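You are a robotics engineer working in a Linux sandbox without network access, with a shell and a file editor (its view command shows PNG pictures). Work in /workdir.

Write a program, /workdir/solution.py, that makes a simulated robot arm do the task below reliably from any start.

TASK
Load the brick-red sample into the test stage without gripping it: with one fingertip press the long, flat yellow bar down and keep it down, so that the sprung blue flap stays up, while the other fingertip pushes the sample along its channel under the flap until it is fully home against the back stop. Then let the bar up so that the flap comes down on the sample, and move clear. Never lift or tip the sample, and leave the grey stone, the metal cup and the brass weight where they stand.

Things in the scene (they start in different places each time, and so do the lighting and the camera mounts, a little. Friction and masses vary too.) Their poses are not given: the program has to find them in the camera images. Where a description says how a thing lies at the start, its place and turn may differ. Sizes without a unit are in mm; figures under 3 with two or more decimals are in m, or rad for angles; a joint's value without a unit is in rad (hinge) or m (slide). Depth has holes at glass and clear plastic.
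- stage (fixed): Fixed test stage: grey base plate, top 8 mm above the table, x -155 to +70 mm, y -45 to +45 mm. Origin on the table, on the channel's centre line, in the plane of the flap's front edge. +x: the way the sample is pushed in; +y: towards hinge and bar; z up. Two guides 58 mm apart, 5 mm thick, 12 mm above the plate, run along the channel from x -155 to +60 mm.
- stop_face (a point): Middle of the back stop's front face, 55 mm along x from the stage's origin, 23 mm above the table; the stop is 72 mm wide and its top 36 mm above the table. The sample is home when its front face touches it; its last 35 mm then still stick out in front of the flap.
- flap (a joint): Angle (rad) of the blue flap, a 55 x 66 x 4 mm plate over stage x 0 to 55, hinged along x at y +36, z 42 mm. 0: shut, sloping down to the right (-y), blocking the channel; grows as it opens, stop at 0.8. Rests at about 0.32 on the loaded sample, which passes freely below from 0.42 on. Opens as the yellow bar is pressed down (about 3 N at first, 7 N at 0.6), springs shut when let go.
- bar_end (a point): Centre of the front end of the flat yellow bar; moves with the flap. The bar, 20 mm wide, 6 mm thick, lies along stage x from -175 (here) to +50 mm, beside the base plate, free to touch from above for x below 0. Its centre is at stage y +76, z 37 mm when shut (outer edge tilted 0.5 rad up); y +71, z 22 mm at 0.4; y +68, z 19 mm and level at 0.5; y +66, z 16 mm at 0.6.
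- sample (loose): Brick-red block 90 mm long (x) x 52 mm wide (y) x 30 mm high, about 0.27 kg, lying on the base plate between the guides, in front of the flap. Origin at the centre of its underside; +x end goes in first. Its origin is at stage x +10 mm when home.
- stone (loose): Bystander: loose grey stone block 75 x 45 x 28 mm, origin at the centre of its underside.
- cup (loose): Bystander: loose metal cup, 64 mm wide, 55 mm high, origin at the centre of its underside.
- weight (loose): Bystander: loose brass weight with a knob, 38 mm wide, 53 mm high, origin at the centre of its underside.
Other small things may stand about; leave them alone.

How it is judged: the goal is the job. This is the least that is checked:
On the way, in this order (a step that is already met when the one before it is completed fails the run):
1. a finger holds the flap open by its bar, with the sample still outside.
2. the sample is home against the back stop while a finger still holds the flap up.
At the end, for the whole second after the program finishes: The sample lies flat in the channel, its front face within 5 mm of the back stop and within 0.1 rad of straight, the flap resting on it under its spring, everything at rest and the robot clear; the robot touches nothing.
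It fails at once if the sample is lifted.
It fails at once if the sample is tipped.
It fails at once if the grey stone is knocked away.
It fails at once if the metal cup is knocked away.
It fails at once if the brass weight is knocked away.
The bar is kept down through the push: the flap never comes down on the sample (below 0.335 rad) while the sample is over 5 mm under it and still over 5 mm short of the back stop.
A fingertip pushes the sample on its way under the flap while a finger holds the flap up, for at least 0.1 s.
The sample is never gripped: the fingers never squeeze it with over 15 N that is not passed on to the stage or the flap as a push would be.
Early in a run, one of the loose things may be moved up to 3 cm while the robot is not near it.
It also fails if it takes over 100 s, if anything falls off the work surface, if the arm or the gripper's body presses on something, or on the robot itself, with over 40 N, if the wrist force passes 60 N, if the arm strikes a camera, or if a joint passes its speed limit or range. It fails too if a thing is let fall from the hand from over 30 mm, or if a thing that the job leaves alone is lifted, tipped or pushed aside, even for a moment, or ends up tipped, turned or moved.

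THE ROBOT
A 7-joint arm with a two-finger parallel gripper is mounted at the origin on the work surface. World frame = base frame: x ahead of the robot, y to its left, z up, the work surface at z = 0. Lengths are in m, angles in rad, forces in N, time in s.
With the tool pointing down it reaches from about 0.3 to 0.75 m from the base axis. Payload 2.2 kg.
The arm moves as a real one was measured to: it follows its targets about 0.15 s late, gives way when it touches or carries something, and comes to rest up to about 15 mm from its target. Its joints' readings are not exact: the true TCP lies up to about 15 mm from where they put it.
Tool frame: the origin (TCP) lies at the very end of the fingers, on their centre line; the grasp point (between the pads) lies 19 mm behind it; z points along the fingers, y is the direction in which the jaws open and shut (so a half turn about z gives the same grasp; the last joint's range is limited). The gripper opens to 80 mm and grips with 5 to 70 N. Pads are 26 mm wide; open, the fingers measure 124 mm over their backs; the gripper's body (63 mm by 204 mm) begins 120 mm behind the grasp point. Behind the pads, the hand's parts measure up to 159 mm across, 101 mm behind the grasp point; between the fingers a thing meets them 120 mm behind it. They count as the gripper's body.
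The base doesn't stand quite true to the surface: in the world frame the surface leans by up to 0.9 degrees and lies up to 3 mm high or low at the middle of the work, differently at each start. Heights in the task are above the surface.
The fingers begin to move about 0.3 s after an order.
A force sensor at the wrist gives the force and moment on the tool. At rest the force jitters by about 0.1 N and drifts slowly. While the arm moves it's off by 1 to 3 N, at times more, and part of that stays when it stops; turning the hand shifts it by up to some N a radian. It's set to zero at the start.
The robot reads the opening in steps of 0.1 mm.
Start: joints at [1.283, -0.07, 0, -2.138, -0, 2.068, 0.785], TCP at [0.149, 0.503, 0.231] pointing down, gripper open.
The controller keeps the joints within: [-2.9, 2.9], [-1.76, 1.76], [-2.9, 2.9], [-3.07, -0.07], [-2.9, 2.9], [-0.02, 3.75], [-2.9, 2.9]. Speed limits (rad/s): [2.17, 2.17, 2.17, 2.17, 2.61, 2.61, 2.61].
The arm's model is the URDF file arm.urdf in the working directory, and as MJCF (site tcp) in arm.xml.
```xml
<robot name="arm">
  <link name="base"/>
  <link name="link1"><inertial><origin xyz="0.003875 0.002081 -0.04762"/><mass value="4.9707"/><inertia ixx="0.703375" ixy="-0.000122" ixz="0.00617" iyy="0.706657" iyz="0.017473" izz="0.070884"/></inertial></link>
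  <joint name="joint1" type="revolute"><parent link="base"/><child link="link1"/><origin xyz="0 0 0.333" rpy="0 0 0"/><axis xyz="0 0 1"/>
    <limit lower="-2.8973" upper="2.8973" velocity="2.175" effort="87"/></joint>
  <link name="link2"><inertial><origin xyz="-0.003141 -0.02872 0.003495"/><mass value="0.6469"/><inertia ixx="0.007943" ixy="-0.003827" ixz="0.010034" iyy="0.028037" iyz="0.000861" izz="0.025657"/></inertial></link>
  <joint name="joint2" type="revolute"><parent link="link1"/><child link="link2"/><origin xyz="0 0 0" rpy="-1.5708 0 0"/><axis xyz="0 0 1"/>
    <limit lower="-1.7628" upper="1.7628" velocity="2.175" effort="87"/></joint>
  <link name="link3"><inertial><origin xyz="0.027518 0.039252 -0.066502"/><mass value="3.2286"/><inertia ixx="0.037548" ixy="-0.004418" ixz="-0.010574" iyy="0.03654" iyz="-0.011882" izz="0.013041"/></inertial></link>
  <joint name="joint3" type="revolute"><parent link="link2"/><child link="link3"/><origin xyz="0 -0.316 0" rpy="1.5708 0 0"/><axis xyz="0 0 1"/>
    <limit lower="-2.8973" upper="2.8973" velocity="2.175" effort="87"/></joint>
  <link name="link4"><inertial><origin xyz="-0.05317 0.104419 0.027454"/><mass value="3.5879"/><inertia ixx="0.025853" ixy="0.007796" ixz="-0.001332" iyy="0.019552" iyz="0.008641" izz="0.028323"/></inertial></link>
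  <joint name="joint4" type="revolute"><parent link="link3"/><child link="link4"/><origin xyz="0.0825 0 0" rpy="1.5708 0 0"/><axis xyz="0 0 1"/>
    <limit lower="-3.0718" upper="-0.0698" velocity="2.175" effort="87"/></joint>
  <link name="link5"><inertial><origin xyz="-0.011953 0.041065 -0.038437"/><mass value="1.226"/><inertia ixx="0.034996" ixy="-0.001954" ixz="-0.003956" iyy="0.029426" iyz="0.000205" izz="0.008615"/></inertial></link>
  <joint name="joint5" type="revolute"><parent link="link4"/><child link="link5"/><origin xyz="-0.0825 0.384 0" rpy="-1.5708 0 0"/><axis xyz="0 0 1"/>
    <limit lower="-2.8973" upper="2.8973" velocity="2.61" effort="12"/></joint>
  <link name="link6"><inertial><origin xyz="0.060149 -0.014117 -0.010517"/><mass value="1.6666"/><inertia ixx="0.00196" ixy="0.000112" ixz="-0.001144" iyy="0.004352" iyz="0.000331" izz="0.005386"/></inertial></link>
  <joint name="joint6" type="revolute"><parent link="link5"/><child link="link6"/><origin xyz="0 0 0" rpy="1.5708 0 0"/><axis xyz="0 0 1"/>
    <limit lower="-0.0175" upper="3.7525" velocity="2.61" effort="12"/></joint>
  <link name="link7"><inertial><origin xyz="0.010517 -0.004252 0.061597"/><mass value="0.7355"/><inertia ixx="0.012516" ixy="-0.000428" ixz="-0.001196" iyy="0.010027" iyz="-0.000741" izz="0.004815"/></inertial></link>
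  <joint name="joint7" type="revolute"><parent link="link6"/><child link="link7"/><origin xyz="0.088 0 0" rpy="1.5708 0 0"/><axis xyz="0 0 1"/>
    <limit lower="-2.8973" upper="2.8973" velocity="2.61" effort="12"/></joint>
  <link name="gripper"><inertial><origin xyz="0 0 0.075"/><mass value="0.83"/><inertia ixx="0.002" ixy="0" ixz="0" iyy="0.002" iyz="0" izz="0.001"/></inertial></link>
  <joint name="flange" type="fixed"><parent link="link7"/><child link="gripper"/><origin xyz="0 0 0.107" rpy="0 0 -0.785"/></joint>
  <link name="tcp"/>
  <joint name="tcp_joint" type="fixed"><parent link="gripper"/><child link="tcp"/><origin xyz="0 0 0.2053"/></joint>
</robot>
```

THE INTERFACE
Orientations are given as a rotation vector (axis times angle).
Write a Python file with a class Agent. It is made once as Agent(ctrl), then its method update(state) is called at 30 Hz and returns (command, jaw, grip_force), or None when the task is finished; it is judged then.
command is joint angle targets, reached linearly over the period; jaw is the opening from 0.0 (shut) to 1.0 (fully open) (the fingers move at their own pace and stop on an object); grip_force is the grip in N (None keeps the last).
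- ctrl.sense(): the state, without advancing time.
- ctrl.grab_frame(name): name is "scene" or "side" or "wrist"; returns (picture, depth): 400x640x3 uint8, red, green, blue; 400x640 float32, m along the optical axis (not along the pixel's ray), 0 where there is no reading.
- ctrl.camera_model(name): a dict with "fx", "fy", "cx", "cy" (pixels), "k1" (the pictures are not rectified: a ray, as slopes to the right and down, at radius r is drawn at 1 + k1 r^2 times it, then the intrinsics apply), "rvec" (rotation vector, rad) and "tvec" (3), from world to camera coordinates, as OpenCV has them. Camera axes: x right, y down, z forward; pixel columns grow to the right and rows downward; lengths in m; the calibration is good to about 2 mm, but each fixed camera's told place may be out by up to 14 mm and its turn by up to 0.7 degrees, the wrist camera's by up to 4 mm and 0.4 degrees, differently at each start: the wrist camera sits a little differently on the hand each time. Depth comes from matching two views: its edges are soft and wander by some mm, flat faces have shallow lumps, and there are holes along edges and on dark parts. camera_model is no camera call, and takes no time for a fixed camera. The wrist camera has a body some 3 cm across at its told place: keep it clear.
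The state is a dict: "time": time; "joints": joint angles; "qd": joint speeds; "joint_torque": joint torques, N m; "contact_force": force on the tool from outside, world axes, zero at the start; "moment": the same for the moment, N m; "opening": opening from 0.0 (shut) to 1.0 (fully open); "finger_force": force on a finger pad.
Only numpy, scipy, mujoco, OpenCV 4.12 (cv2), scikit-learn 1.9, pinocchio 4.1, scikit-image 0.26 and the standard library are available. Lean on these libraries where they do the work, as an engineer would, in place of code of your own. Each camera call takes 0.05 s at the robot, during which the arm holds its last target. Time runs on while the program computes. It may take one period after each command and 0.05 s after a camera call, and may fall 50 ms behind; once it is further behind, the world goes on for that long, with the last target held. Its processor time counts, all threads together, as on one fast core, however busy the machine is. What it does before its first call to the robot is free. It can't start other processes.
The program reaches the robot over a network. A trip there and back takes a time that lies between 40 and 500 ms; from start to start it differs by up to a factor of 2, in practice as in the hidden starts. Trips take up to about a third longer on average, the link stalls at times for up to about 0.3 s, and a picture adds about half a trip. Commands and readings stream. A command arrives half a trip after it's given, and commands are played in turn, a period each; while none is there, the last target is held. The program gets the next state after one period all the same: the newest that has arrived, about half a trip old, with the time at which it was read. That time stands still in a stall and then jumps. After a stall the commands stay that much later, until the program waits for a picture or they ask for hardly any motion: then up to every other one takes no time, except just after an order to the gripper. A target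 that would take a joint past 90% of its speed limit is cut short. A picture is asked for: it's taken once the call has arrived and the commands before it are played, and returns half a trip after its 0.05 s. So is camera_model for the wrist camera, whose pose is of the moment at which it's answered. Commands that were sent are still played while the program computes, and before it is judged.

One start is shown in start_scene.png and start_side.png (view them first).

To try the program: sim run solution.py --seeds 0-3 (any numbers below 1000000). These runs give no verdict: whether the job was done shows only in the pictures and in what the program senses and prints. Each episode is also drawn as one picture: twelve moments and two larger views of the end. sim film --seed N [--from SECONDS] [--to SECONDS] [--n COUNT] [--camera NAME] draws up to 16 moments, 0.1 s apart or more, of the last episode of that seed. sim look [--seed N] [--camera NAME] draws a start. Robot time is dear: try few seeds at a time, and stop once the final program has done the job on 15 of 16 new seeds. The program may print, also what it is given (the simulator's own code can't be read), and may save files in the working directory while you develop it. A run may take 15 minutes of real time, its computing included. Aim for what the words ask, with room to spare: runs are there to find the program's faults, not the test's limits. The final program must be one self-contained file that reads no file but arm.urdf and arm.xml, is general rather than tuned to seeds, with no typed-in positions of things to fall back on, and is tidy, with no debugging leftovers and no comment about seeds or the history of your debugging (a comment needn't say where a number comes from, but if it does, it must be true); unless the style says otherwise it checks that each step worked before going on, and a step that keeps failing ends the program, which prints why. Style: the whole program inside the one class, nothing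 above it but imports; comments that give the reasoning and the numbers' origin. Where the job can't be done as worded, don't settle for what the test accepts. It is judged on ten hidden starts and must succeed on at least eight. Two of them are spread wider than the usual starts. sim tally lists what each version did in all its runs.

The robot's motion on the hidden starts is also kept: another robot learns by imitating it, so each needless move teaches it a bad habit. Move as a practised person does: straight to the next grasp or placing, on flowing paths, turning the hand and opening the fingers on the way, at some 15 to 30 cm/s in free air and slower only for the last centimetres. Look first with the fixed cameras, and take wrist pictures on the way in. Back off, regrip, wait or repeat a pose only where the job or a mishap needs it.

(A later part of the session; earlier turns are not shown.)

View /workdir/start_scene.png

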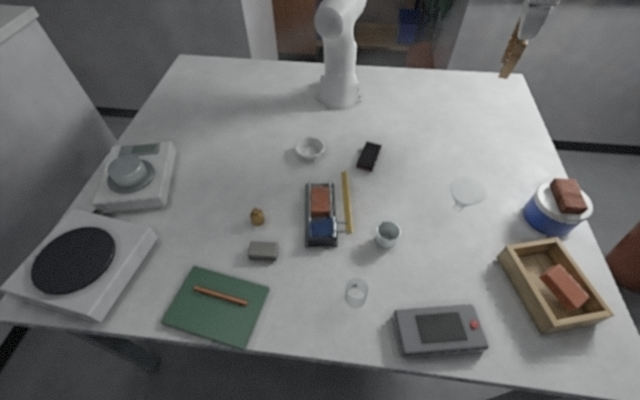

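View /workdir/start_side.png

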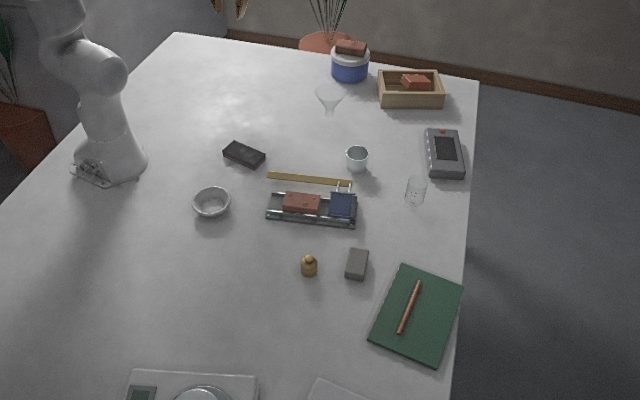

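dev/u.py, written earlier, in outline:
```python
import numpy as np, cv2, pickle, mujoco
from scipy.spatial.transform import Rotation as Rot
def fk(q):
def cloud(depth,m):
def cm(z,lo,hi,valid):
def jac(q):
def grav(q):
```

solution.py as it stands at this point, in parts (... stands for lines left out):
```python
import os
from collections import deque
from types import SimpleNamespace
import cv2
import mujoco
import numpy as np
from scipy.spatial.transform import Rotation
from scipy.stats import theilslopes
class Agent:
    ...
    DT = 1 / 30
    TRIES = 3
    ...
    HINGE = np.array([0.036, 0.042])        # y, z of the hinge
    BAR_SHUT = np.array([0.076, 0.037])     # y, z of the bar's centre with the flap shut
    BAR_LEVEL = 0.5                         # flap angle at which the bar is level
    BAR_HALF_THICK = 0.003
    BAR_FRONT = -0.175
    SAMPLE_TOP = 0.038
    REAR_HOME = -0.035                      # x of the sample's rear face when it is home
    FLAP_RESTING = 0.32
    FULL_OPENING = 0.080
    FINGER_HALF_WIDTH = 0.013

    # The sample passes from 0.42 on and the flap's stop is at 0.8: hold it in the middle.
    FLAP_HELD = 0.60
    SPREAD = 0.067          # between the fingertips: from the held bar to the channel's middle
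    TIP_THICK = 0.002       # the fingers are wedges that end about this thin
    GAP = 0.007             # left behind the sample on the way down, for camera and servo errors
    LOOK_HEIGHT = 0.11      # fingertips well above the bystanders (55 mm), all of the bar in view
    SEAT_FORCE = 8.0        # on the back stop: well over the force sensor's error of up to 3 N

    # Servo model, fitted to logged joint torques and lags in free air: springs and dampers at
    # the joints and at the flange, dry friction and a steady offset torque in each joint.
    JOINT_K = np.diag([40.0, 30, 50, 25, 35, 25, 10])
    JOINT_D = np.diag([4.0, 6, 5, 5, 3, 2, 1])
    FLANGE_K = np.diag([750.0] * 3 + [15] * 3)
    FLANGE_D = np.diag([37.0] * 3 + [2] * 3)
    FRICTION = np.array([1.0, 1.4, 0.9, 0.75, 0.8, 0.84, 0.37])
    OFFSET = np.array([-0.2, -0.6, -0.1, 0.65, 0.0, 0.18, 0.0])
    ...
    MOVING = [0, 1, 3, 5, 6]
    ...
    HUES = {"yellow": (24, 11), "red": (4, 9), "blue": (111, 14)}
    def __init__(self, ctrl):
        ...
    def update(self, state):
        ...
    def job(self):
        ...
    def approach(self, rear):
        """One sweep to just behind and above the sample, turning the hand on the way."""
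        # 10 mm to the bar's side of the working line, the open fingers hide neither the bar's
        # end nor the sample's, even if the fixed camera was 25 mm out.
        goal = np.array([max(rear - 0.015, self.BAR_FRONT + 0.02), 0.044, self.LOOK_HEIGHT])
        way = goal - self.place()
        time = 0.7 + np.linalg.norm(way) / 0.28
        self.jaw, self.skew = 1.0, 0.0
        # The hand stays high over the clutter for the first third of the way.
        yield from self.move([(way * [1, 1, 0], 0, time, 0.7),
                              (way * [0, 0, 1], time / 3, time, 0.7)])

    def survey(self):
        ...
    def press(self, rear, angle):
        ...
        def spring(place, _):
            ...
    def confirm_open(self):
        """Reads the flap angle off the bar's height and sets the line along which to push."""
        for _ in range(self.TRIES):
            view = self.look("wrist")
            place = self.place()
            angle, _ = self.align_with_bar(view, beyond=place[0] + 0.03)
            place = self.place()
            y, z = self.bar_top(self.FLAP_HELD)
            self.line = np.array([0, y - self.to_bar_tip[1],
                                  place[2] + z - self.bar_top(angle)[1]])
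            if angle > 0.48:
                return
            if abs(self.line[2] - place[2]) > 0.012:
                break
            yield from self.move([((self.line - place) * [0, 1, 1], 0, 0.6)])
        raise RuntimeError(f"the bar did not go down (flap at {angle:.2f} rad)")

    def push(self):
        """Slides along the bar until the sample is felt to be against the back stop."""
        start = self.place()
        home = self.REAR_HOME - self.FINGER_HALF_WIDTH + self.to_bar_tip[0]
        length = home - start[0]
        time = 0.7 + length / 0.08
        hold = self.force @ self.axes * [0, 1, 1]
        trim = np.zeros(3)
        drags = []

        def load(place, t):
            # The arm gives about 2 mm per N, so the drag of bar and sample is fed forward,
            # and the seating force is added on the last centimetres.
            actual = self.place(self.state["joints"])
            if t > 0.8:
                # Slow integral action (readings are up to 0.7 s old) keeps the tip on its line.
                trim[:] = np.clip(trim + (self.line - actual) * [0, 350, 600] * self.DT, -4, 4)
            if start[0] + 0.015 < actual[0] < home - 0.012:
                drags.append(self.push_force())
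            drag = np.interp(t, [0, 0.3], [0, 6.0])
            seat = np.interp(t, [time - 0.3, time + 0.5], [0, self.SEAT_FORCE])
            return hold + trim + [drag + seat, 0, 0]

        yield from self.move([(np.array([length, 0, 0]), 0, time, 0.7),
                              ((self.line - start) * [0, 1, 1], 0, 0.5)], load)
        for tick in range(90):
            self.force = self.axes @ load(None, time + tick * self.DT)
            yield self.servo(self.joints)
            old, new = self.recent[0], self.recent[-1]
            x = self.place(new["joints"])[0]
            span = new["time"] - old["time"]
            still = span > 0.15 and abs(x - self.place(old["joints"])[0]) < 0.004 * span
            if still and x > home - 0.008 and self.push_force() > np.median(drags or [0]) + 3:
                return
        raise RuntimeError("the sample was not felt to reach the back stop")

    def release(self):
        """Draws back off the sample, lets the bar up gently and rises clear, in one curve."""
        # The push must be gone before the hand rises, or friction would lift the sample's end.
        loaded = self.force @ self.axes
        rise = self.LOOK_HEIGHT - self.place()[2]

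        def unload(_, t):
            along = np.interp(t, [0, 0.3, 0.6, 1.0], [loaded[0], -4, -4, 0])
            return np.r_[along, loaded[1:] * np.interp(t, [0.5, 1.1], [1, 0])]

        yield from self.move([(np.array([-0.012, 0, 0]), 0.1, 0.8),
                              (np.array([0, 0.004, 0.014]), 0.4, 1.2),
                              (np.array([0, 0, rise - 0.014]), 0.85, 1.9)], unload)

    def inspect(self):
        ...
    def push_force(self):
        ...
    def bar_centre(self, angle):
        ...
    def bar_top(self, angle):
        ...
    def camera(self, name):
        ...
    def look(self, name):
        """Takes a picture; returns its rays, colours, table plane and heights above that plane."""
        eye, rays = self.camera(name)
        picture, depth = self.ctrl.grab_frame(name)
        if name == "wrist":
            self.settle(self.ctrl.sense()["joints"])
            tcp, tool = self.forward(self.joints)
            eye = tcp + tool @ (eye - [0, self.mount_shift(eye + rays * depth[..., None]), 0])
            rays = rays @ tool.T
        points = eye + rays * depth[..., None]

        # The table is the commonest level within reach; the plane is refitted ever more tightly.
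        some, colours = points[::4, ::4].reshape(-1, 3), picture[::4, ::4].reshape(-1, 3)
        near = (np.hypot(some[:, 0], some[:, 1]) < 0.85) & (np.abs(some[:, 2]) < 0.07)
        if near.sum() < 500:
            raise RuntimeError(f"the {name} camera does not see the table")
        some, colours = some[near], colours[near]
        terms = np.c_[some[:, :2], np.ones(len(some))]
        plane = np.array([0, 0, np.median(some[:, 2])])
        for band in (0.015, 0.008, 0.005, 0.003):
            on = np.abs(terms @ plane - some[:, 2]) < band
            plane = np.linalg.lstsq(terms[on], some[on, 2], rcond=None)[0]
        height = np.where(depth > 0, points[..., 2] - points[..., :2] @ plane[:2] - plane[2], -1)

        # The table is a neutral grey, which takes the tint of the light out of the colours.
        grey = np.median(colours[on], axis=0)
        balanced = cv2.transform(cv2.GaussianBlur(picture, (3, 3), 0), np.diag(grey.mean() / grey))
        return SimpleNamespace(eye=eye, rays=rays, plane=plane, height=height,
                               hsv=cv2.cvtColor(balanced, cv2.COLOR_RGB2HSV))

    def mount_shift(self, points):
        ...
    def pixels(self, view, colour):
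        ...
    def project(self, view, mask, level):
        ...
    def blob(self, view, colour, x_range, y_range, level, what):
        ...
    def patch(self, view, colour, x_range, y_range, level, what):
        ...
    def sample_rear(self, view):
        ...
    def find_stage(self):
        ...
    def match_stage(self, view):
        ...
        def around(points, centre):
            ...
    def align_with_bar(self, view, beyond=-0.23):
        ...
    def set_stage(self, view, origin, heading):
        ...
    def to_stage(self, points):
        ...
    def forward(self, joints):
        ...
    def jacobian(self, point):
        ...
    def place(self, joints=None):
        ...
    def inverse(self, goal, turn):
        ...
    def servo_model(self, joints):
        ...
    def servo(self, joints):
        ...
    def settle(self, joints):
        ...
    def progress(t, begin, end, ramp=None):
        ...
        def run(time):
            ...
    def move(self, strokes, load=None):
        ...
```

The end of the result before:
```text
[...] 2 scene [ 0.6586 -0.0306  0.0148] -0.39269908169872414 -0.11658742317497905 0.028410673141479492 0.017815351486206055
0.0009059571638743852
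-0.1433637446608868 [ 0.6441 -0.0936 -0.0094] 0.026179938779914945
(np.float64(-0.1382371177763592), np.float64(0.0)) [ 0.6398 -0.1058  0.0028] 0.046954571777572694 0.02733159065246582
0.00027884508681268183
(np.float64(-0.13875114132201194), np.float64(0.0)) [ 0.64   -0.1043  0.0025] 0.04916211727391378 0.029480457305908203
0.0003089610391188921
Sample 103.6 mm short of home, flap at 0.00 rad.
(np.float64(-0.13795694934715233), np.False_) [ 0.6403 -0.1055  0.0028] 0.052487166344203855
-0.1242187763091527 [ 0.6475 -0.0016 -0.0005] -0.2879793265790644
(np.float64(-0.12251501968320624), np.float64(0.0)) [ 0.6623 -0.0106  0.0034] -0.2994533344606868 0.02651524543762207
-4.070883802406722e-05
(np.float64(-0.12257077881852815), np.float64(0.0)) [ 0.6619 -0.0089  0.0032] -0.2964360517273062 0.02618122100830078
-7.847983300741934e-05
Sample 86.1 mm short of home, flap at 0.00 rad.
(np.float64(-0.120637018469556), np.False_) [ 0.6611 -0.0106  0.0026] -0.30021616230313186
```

```bash
cd /workdir; cat > dev/wrap.py <<'E'


import pickle, glob
Base=Agent
class Tap:
    def __init__(s,c,a): s.c=c; s.a=a
    def sense(s): return s.c.sense()
    def camera_model(s,n):
        m=s.c.camera_model(n); s.a.models[n]=m; return m
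    def grab_frame(s,n):
        r=s.c.grab_frame(n); s.a.pics.append((n,r[0],r[1],s.c.sense(),len(s.a.log))); return r
class Agent(Base):
    def __init__(s,c):
        s.log=[]; s.pics=[]; s.models={}; s.marks=[]; Base.__init__(s,Tap(c,s))
    def align_with_bar(s,v,**k):
        r=Base.align_with_bar(s,v,**k); print('  t %.2f angle %.3f'%(s.state['time'],r[0]),'tcp',(s.place()*1000).round(1),'origin',(s.origin*1000).round(1),'head %.3f'%s.heading,'F',(s.state['contact_force']@s.axes).round(1)); return r
    def survey(s):
        r=Base.survey(s); print('  rear',round(r[0]*1000,1)); return r
    def update(s,st):
        r=Base.update(s,st)
        if r is None:
            k=len(glob.glob('/workdir/data/r*.pkl')); pickle.dump((s.log,s.pics,s.models),open(f'/workdir/data/r{k}.pkl','wb')); print('  log',k)
        else:
            g=s.steps.gi_yieldfrom
            s.log.append(dict(st=st,cmd=r[0].copy(),ref=s.joints.copy(),origin=s.origin.copy(),axes=s.axes.copy(),force=s.force.copy(),phase=g.__name__ if g else ''))
        return r
E
cat > dev/show.py <<'E'
import sys; sys.path.insert(0,'/workdir/dev')
from u import *
ims=[]
for k in sys.argv[1:]:
    log,pics,models=pickle.load(open(f'/workdir/data/r{k}.pkl','rb'))
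    L=[l for l in log if l['phase']!='approach']; m=[l for l in L if l['phase']=='push']; m=(m or L)[0]; O,A=m['origin'],m['axes']
    t=np.arange(len(L))/30; act=np.array([(fk(l['st']['joints'])[0]-O)@A for l in L])*1e3; ref=np.array([(fk(l['ref'])[0]-O)@A for l in L])*1e3
    F=np.array([-l['st']['contact_force']@A for l in L]); ff=np.array([l['force']@A for l in L])
    ims.append(plot([(f'{k} x',t,np.c_[act[:,0],ref[:,0]]),('y',t,np.c_[act[:,1],ref[:,1]],26,46),('z',t,np.c_[act[:,2],ref[:,2]],10,42),('F',t,F,-15,25),('ff',t,ff,-15,25)],None,w=950))
    print([(l['phase'],round(i/30,2),round(l['st']['time'],2)) for i,l in enumerate(L) if i==0 or l['phase']!=L[i-1]['phase']])
    w=[p[1][...,::-1] for p in pics if p[0]=='wrist'][:3]; w+=[w[0]*0]*(3-len(w))
    ims[-1]=np.vstack([ims[-1],cv2.resize(np.hstack(w),(950,198),interpolation=cv2.INTER_AREA)])
cv2.imwrite('/tmp/a.png',np.hstack(ims))
E
cat solution.py dev/wrap.py > dev/logged.py; sim run dev/logged.py --seeds 3-4; python dev/show.py 0 1
```

View /tmp/a.png

```text
seed 3: ran (13.12 s)
  peaks (forces smoothed over 0.04 s; joint_speed as a share of its limit): {'wrist_N': 13.9, 'joint_speed': 0.33}
  printed:
      t 3.77 angle 0.000 tcp [-153.8   54.9   95. ] origin [ 645.9 -102.6    3.4] head 0.049 F [ 1.2 -1.7  0.3]
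      rear -138.8
      t 6.09 angle 0.555 tcp [-160.9   31.6   16.8] origin [ 640.6 -101.     2.2] head 0.053 F [-0.  -0.1  3.4]
      t 11.08 angle 0.316 tcp [-60.2  41.8 112.6] origin [ 640.7 -105.5    2.6] head 0.051 F [ 0.1  0.2 -1.6]
    Sample 0.2 mm short of home, flap at 0.32 rad.
    The sample is home and the flap rests on it.
      log 0
seed 4: ran (14.17 s, 0.06 s of it while the program computed)
  peaks (forces smoothed over 0.04 s; joint_speed as a share of its limit): {'wrist_N': 16.22, 'joint_speed': 0.28}
  printed:
      t 3.88 angle 0.000 tcp [-133.8   43.2  108.1] origin [645.8  -4.6   3.3] head -0.298 F [-1.8  1.6 -1.7]
      rear -122.5
      t 6.60 angle 0.638 tcp [-143.9   29.7   18.8] origin [663.   -8.2   2.4] head -0.297 F [-0.3  2.7  2.9]
      t 11.75 angle 0.317 tcp [-60.5  40.  112.5] origin [661.9 -11.7   2.4] head -0.298 F [ 0.3  3.5 -1.1]
    Sample -0.1 mm short of home, flap at 0.32 rad.
    The sample is home and the flap rests on it.
      log 1
seed 3 drawn, picture: /workdir/pics/film_7_3.png
seed 4 drawn, picture: /workdir/pics/film_7_4.png
2 run
[('press', 0.0, 3.77), ('push', 1.77, 6.09), ('release', 4.3, 9.22)]
[('press', 0.0, 3.88), ('push', 1.77, 6.6), ('release', 4.17, 9.84)]
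```

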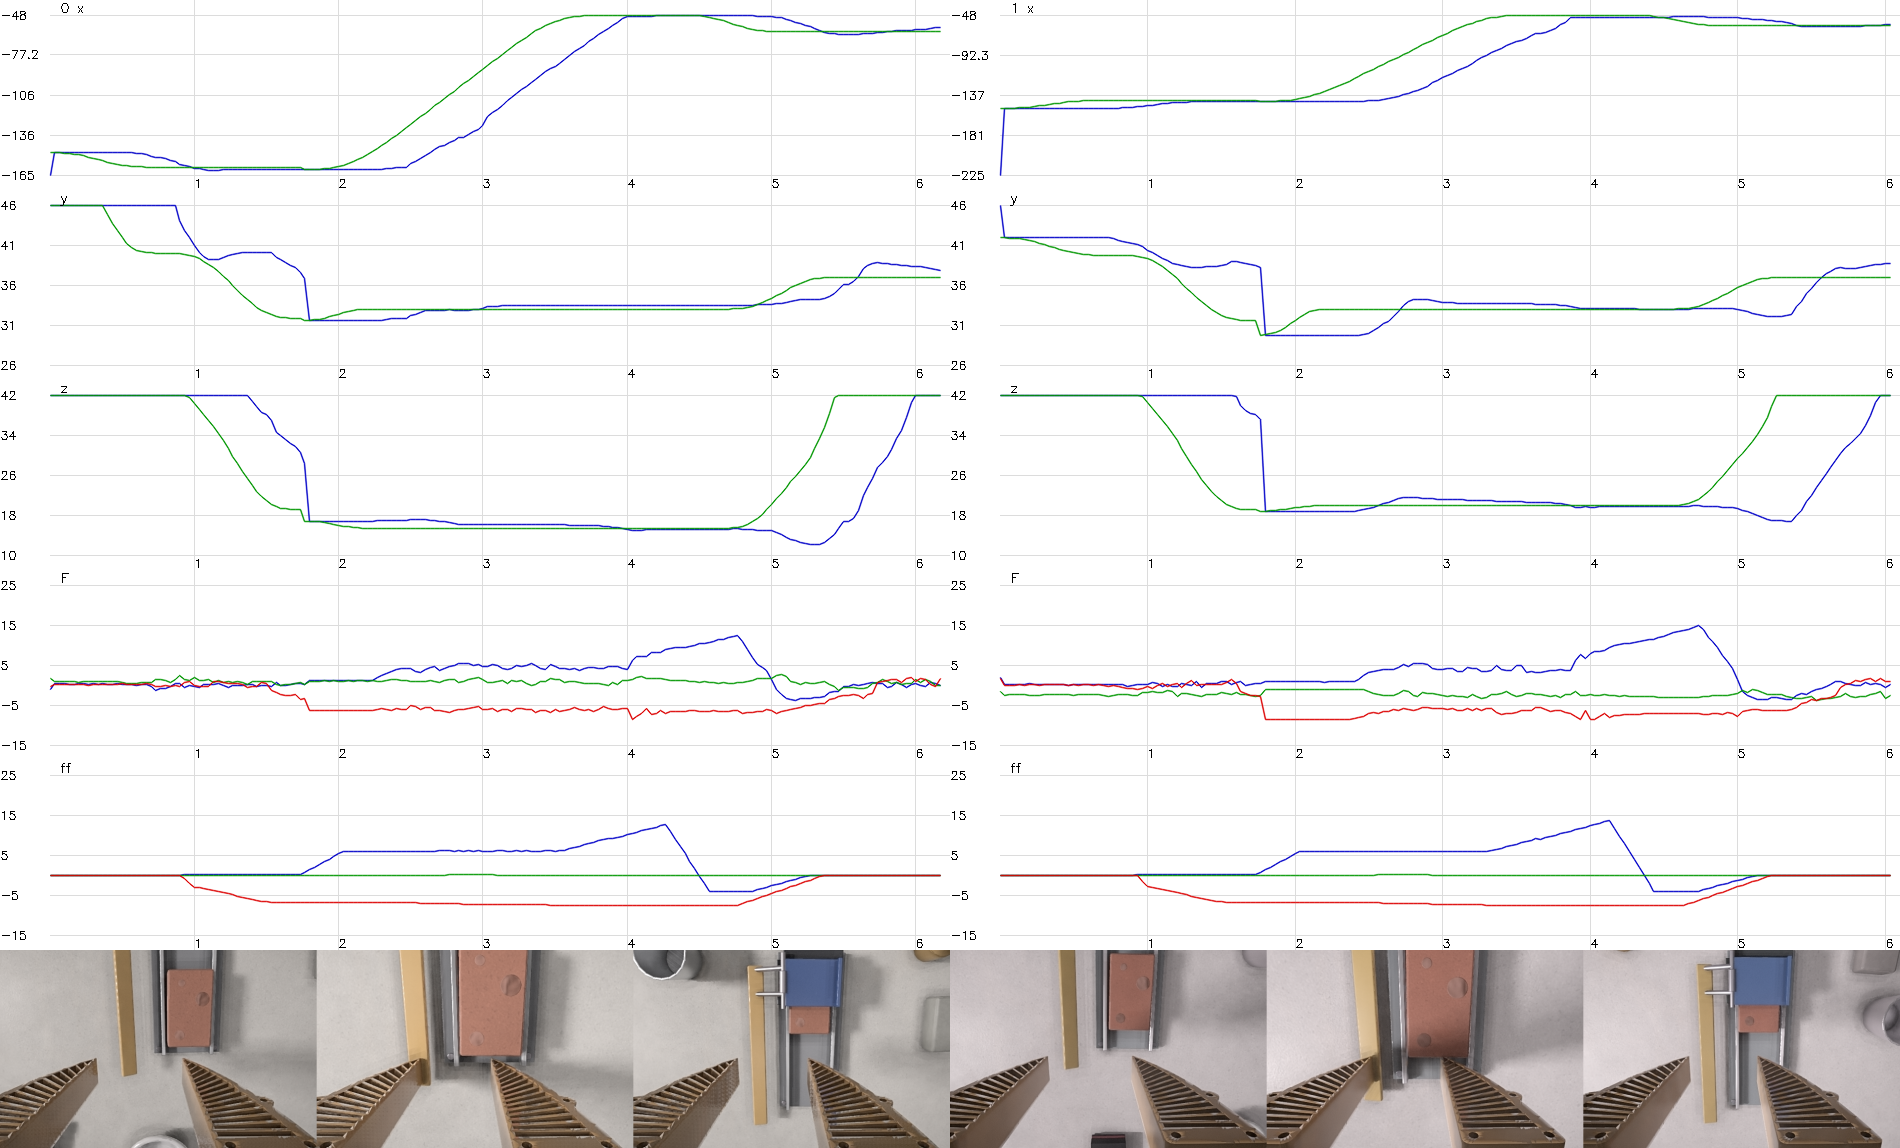

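```bash
cd /workdir; python - <<'E'
import pickle,cv2,numpy as np
r=[]
for k in (0,1):
    log,pics,m=pickle.load(open(f'data/r{k}.pkl','rb')); r.append(np.hstack([p[1][...,::-1] for p in pics[2:4]])); print([p[3]['opening'] for p in pics], [l['st']['finger_force'] for l in log[-120::15]])
cv2.imwrite('/tmp/b.png',np.vstack(r))
E
sim film --seed 3 --from 4 --to 11.5 --n 12 --camera side
```

View /tmp/b.png

View /workdir/pics/film_7_3.png

```text
[0.9991801242236025, 0.9991801242236025, 0.8120372670807454, 0.8120372670807454] [3.1882967718411237, 3.478673158970196, 3.3745938283391297, 3.3478037361055613, 5.595169297303073, 7.0147408184129745, 2.9881863424088806, 1.345000452711247]
[0.9991801242236025, 0.9991801242236025, 0.8120372670807454, 0.8120372670807454] [4.120142504107207, 3.409967307234183, 3.246985829755431, 3.200927342113573, 6.79374516941607, 8.6681989277713, 3.1204406259348616, 1.6979472967068432]
picture: /workdir/pics/part_0_3.png
```

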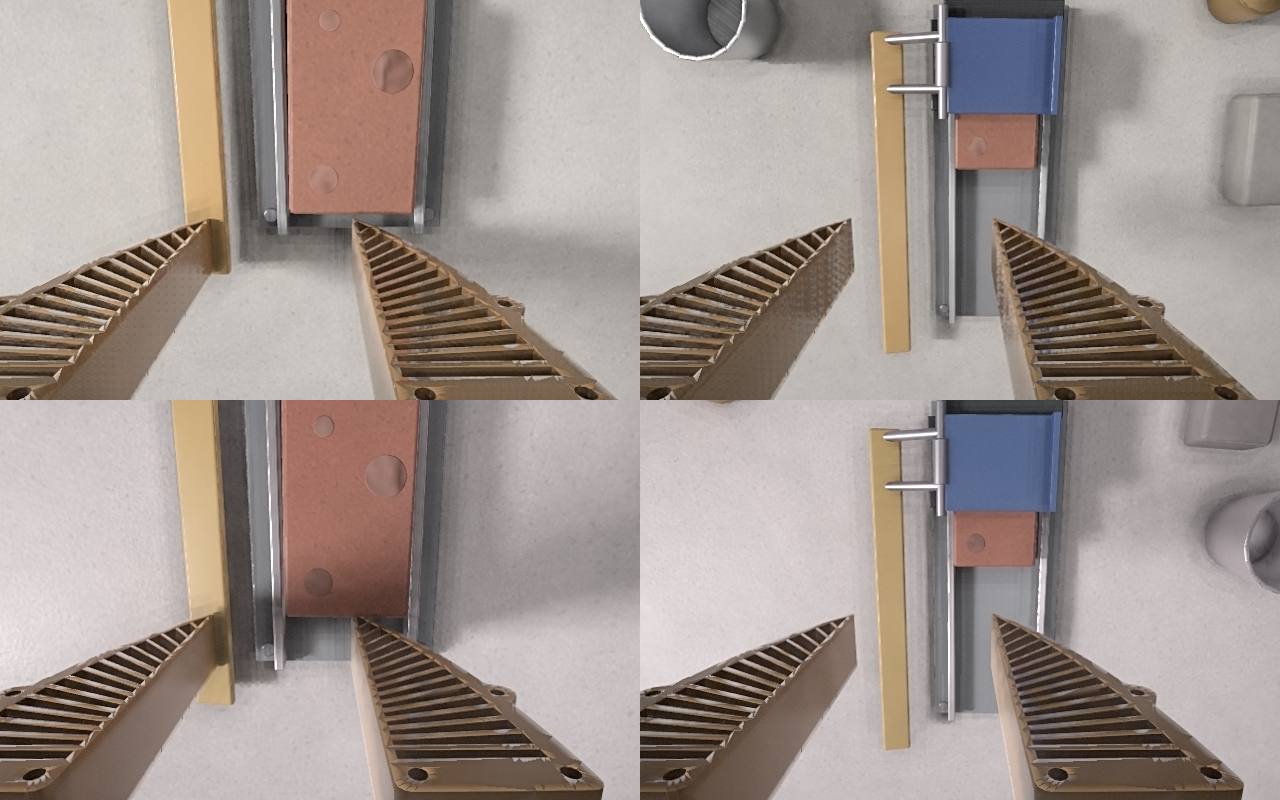

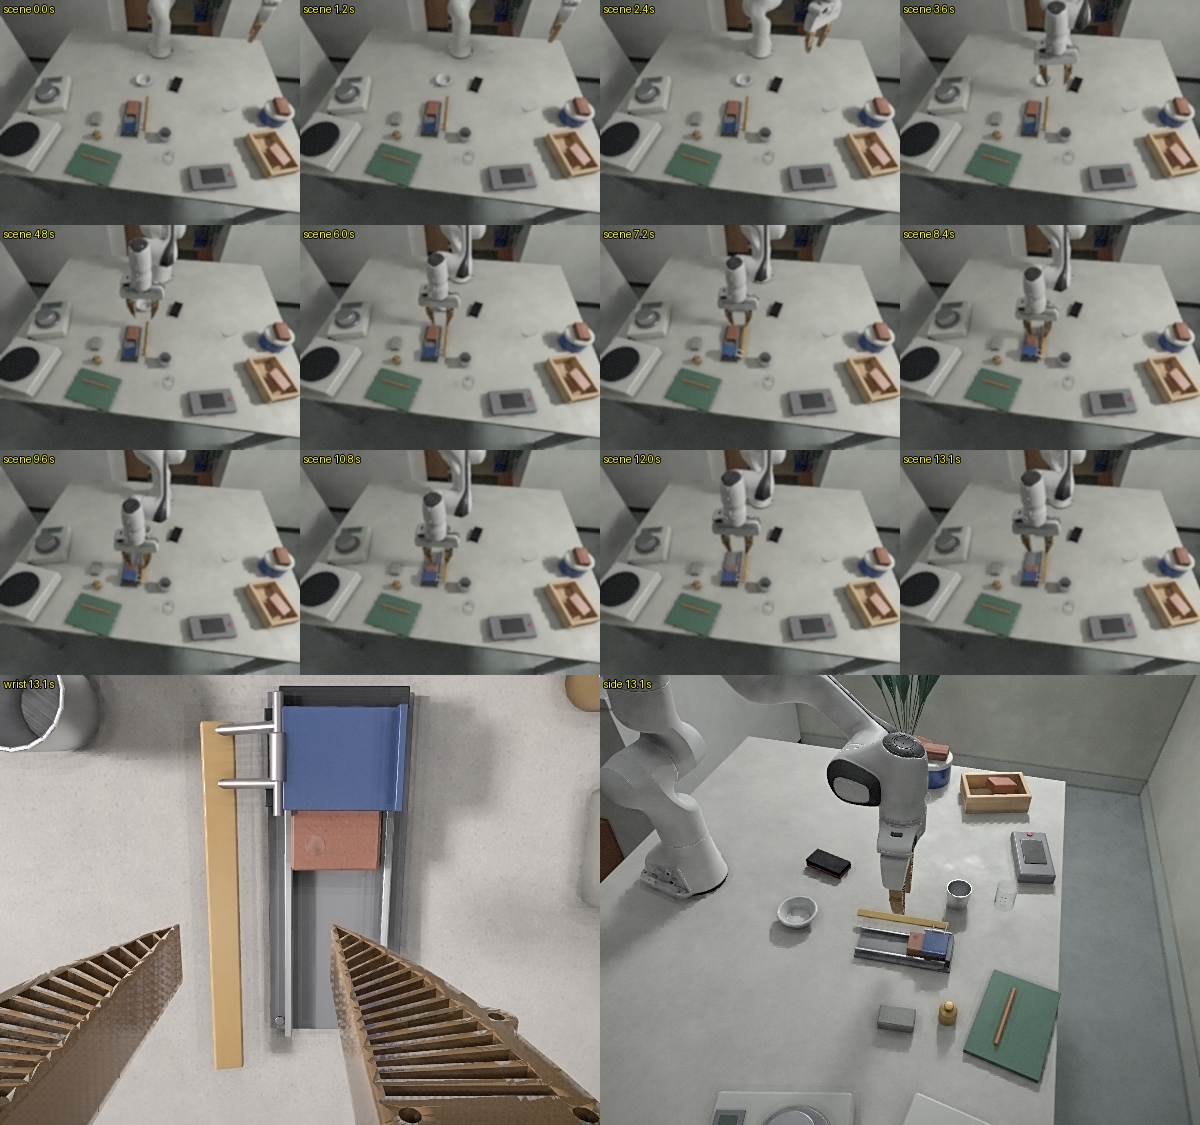

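```bash
cd /workdir; python - <<'E'
s=open('solution.py').read()
def rep(a,b):
    global s
    assert s.count(a)==1,a; s=s.replace(a,b)
rep("""    SEAT_FORCE = 8.0        # on the back stop: well over the force sensor's error of up to 3 N
""","""    DRAG = 5.0              # of the bar under the fingertip and the sliding sample, as measured
    MOST_PUSH = 20.0        # enough for three times that drag, far below the 60 N wrist limit
""")
a=s.index('    def push(self)'); b=s.index('    def release')
s=s[:a]+'''    def push(self):
        """Slides along the bar until the sample is felt to be against the back stop."""
        start = self.place()
        home = self.REAR_HOME - self.FINGER_HALF_WIDTH + self.to_bar_tip[0]
        length = home - start[0]
        time = 0.7 + max(length, 0.04) / 0.08
        hold = self.force @ self.axes * [0, 1, 1]
        trim = np.zeros(3)
        drags = []

        def load(_, t):
            actual = self.place(self.state["joints"])
            if t > 0.8:
                # Slow integral action (readings are up to 0.7 s old) keeps the tip on its line.
                trim[:] = np.clip(trim + (self.line - actual) * [0, 350, 600] * self.DT, -4, 4)
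            if start[0] + 0.015 < actual[0] < home - 0.012:
                drags.append(self.push_force())
            # The arm gives about 2 mm per N. So the drag is fed forward, and the last
            # millimetres are made by a force that grows by 9 N a second until the stop is felt.
            along = self.DRAG * min(t / 0.3, 1) + 9 * max(t - time + 0.2, 0)
            return hold + trim + [min(along, self.MOST_PUSH), 0, 0]

        yield from self.move([(np.array([length, 0, 0]), 0, time, 0.7),
                              ((self.line - start) * [0, 1, 1], 0, 0.5)], load)
        for t in time + np.arange(self.DT, 3.0, self.DT):
            self.force = self.axes @ load(None, t)
            yield self.servo(self.joints)
            old, new = self.recent[0], self.recent[-1]
            x = self.place(new["joints"])[0]
            span = new["time"] - old["time"]
            still = span > 0.15 and abs(x - self.place(old["joints"])[0]) < 0.004 * span
            # 3 N over the drag: the force sensor can be out by that much after a move.
            firm = self.push_force() > (np.median(drags) if drags else self.DRAG) + 3
            if still and firm and x > home - 0.008:
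                return
        print("The back stop was not felt where expected; the last picture will decide.")

'''+s[b:]
rep("""            along = np.interp(t, [0, 0.3, 0.6, 1.0], [loaded[0], -4, -4, 0])
            return np.r_[along, loaded[1:] * np.interp(t, [0.5, 1.1], [1, 0])]
""","""            # Sliding back, the fingertip meets some 3 N of drag from the bar.
            along = np.interp(t, [0, 0.3, 0.6, 1.0], [loaded[0], -3, -3, 0])
            return np.r_[along, loaded[1:] * np.interp(t, [0.2, 0.4, 0.8, 1.2], [1, 0.7, 0.6, 0])]
""")
rep("""(np.array([0, 0.004, 0.014]), 0.4, 1.2),
                              (np.array([0, 0, rise - 0.014]), 0.85, 1.9)]""","""(np.array([0, 0.004, 0.014]), 0.35, 1.15),
                              (np.array([0, 0, rise - 0.014]), 0.8, 1.8)]""")
rep("""max(rear - 0.015, self.BAR_FRONT + 0.02), 0.044""","""np.clip(rear - 0.015, -0.155, -0.07), 0.044""")
rep("""            self.settle(self.ctrl.sense()["joints"])
""","""            self.state = self.ctrl.sense()
            self.settle(self.state["joints"])
""")
rep("""            place = self.place()
            angle, _ = self.align_with_bar(view, beyond=place[0] + 0.03)
""","""            angle, _ = self.align_with_bar(view, beyond=self.place()[0] + 0.04)
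""")
open('solution.py','w').write(s)
w=open('dev/wrap.py').read()
w=w.replace("'F',","'v %.1f'%(1e3*np.linalg.norm(s.jacobian(s.forward(s.joints)[0])[:3]@s.state['qd'])),'F',")
open('dev/wrap.py','w').write(w)
open('dev/endpic.py','w').write('''
    def push(s):
        yield from Base.push(s)
        keep=(s.origin,s.axes,s.heading,s.joints,s.friction); v=s.look('wrist'); print('  END OF PUSH:'); s.align_with_bar(v,beyond=s.place()[0]+.02)
        s.origin,s.axes,s.heading,s.joints,s.friction=keep
''')
E
cat solution.py dev/wrap.py dev/endpic.py > dev/logged_end.py; sim run dev/logged_end.py --seeds 5-8; python dev/show.py 2 3;  cp /tmp/a.png /tmp/b.png; python dev/show.py 4 5
```

View /tmp/a.png

View /tmp/b.png

```text
seed 5: ran (12.68 s, 0.19 s of it while the program computed)
  peaks (forces smoothed over 0.04 s; joint_speed as a share of its limit): {'wrist_N': 14.28, 'joint_speed': 0.3}
  printed:
      t 3.46 angle 0.000 tcp [-152.2   43.6  115.7] origin [536.8 112.3   2.8] head -0.162 v 1.4 F [ 1.4 -0.6 -0.1]
      rear -141.8
      t 5.83 angle 0.650 tcp [-163.5   31.    18.5] origin [551.8 110.4   1. ] head -0.158 v 0.2 F [ 0.9 -1.9  8.3]
      END OF PUSH:
      t 8.82 angle 0.579 tcp [-52.9  34.8  20.7] origin [5.516e+02 1.083e+02 2.000e-01] head -0.156 v 0.6 F [-10.6   0.4   7.2]
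      t 11.16 angle 0.309 tcp [-60.7  39.8 114.7] origin [551.  106.5   0. ] head -0.160 v 0.6 F [ 1.9 -0.4 -0.1]
    Sample 1.6 mm short of home, flap at 0.31 rad.
    The sample is home and the flap rests on it.
      log 3
seed 6: ran (13.23 s, 0.23 s of it while the program computed)
  peaks (forces smoothed over 0.04 s; joint_speed as a share of its limit): {'wrist_N': 12.34, 'joint_speed': 0.28}
  printed:
      t 4.21 angle 0.000 tcp [-127.    57.6  105.5] origin [630.1  15.5   7.6] head -0.094 v 0.8 F [ 1.  -1.8 -0. ]
      rear -109.9
      t 6.56 angle 0.534 tcp [-131.8   31.    17. ] origin [628.9  17.2   6.7] head -0.088 v 1.3 F [ 0.2 -2.8  6.8]
      END OF PUSH:
      t 9.30 angle 0.589 tcp [-48.7  35.1  14.8] origin [628.6  15.    6.6] head -0.091 v 1.2 F [-9.7 -1.3  6.3]
      t 11.69 angle 0.311 tcp [-60.5  40.  113.8] origin [628.1  13.    6.4] head -0.095 v 1.0 F [ 1.5 -2.1  0. ]
    Sample 1.3 mm short of home, flap at 0.31 rad.
    The sample is home and the flap rests on it.
      log 2
seed 7: ran (15.32 s, 0.13 s of it while the program computed)
  peaks (forces smoothed over 0.04 s; joint_speed as a share of its limit): {'wrist_N': 14.57, 'joint_speed': 0.28}
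  printed:
      t 4.58 angle 0.000 tcp [-142.3   45.7  109.5] origin [622.9  90.2   7.5] head -0.197 v 1.4 F [-0.1 -1.4  0.1]
      rear -132.4
      t 7.20 angle 0.575 tcp [-154.2   31.4   17.7] origin [641.7  88.    6.4] head -0.186 v 0.5 F [-0.9 -2.4  7.5]
      END OF PUSH:
      t 10.85 angle 0.591 tcp [-48.7  35.4  16.8] origin [640.5  85.    6.2] head -0.195 v 2.0 F [-13.5  -1.1   6.3]
      t 13.70 angle 0.315 tcp [-60.4  40.5 113.6] origin [640.   83.    6.1] head -0.196 v 0.5 F [-0.1 -1.5 -0. ]
    Sample 0.9 mm short of home, flap at 0.32 rad.
    The sample is home and the flap rests on it.
      log 5
seed 8: ran (13.79 s, 0.17 s of it while the program computed)
  peaks (forces smoothed over 0.04 s; joint_speed as a share of its limit): {'wrist_N': 13.54, 'joint_speed': 0.33}
  printed:
      t 4.15 angle 0.000 tcp [-127.6   40.6  102.3] origin [593.4 132.2   2.2] head 0.190 v 0.5 F [-0.7  2.6  0. ]
      rear -113.6
      t 6.54 angle 0.600 tcp [-135.3   30.7   17.7] origin [601.8 135.7   1.3] head 0.199 v 1.4 F [-1.1  1.6  7.9]
      END OF PUSH:
      t 9.64 angle 0.591 tcp [-47.9  34.7  17.7] origin [601.9 134.2   1.4] head 0.196 v 0.9 F [-12.4   3.4   6.4]
      t 12.24 angle 0.309 tcp [-60.2  40.3 115.4] origin [6.023e+02 1.312e+02 1.000e-01] head 0.193 v 0.4 F [-0.7  2.5 -0. ]
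    Sample 1.1 mm short of home, flap at 0.31 rad.
    The sample is home and the flap rests on it.
      log 4
seed 5 drawn, picture: /workdir/pics/film_11_5.png
seed 6 drawn, picture: /workdir/pics/film_11_6.png
seed 7 drawn, picture: /workdir/pics/film_11_7.png
seed 8 drawn, picture: /workdir/pics/film_11_8.png
4 run
[('press', 0.0, 3.47), ('push', 1.77, 6.03), ('release', 3.93, 8.73)]
[('press', 0.0, 2.92), ('push', 1.77, 5.29), ('release', 4.23, 8.25)]
[('press', 0.0, 3.32), ('push', 1.77, 5.93), ('release', 4.17, 8.94)]
[('press', 0.0, 3.65), ('push', 1.77, 6.34), ('release', 4.47, 9.92)]
```

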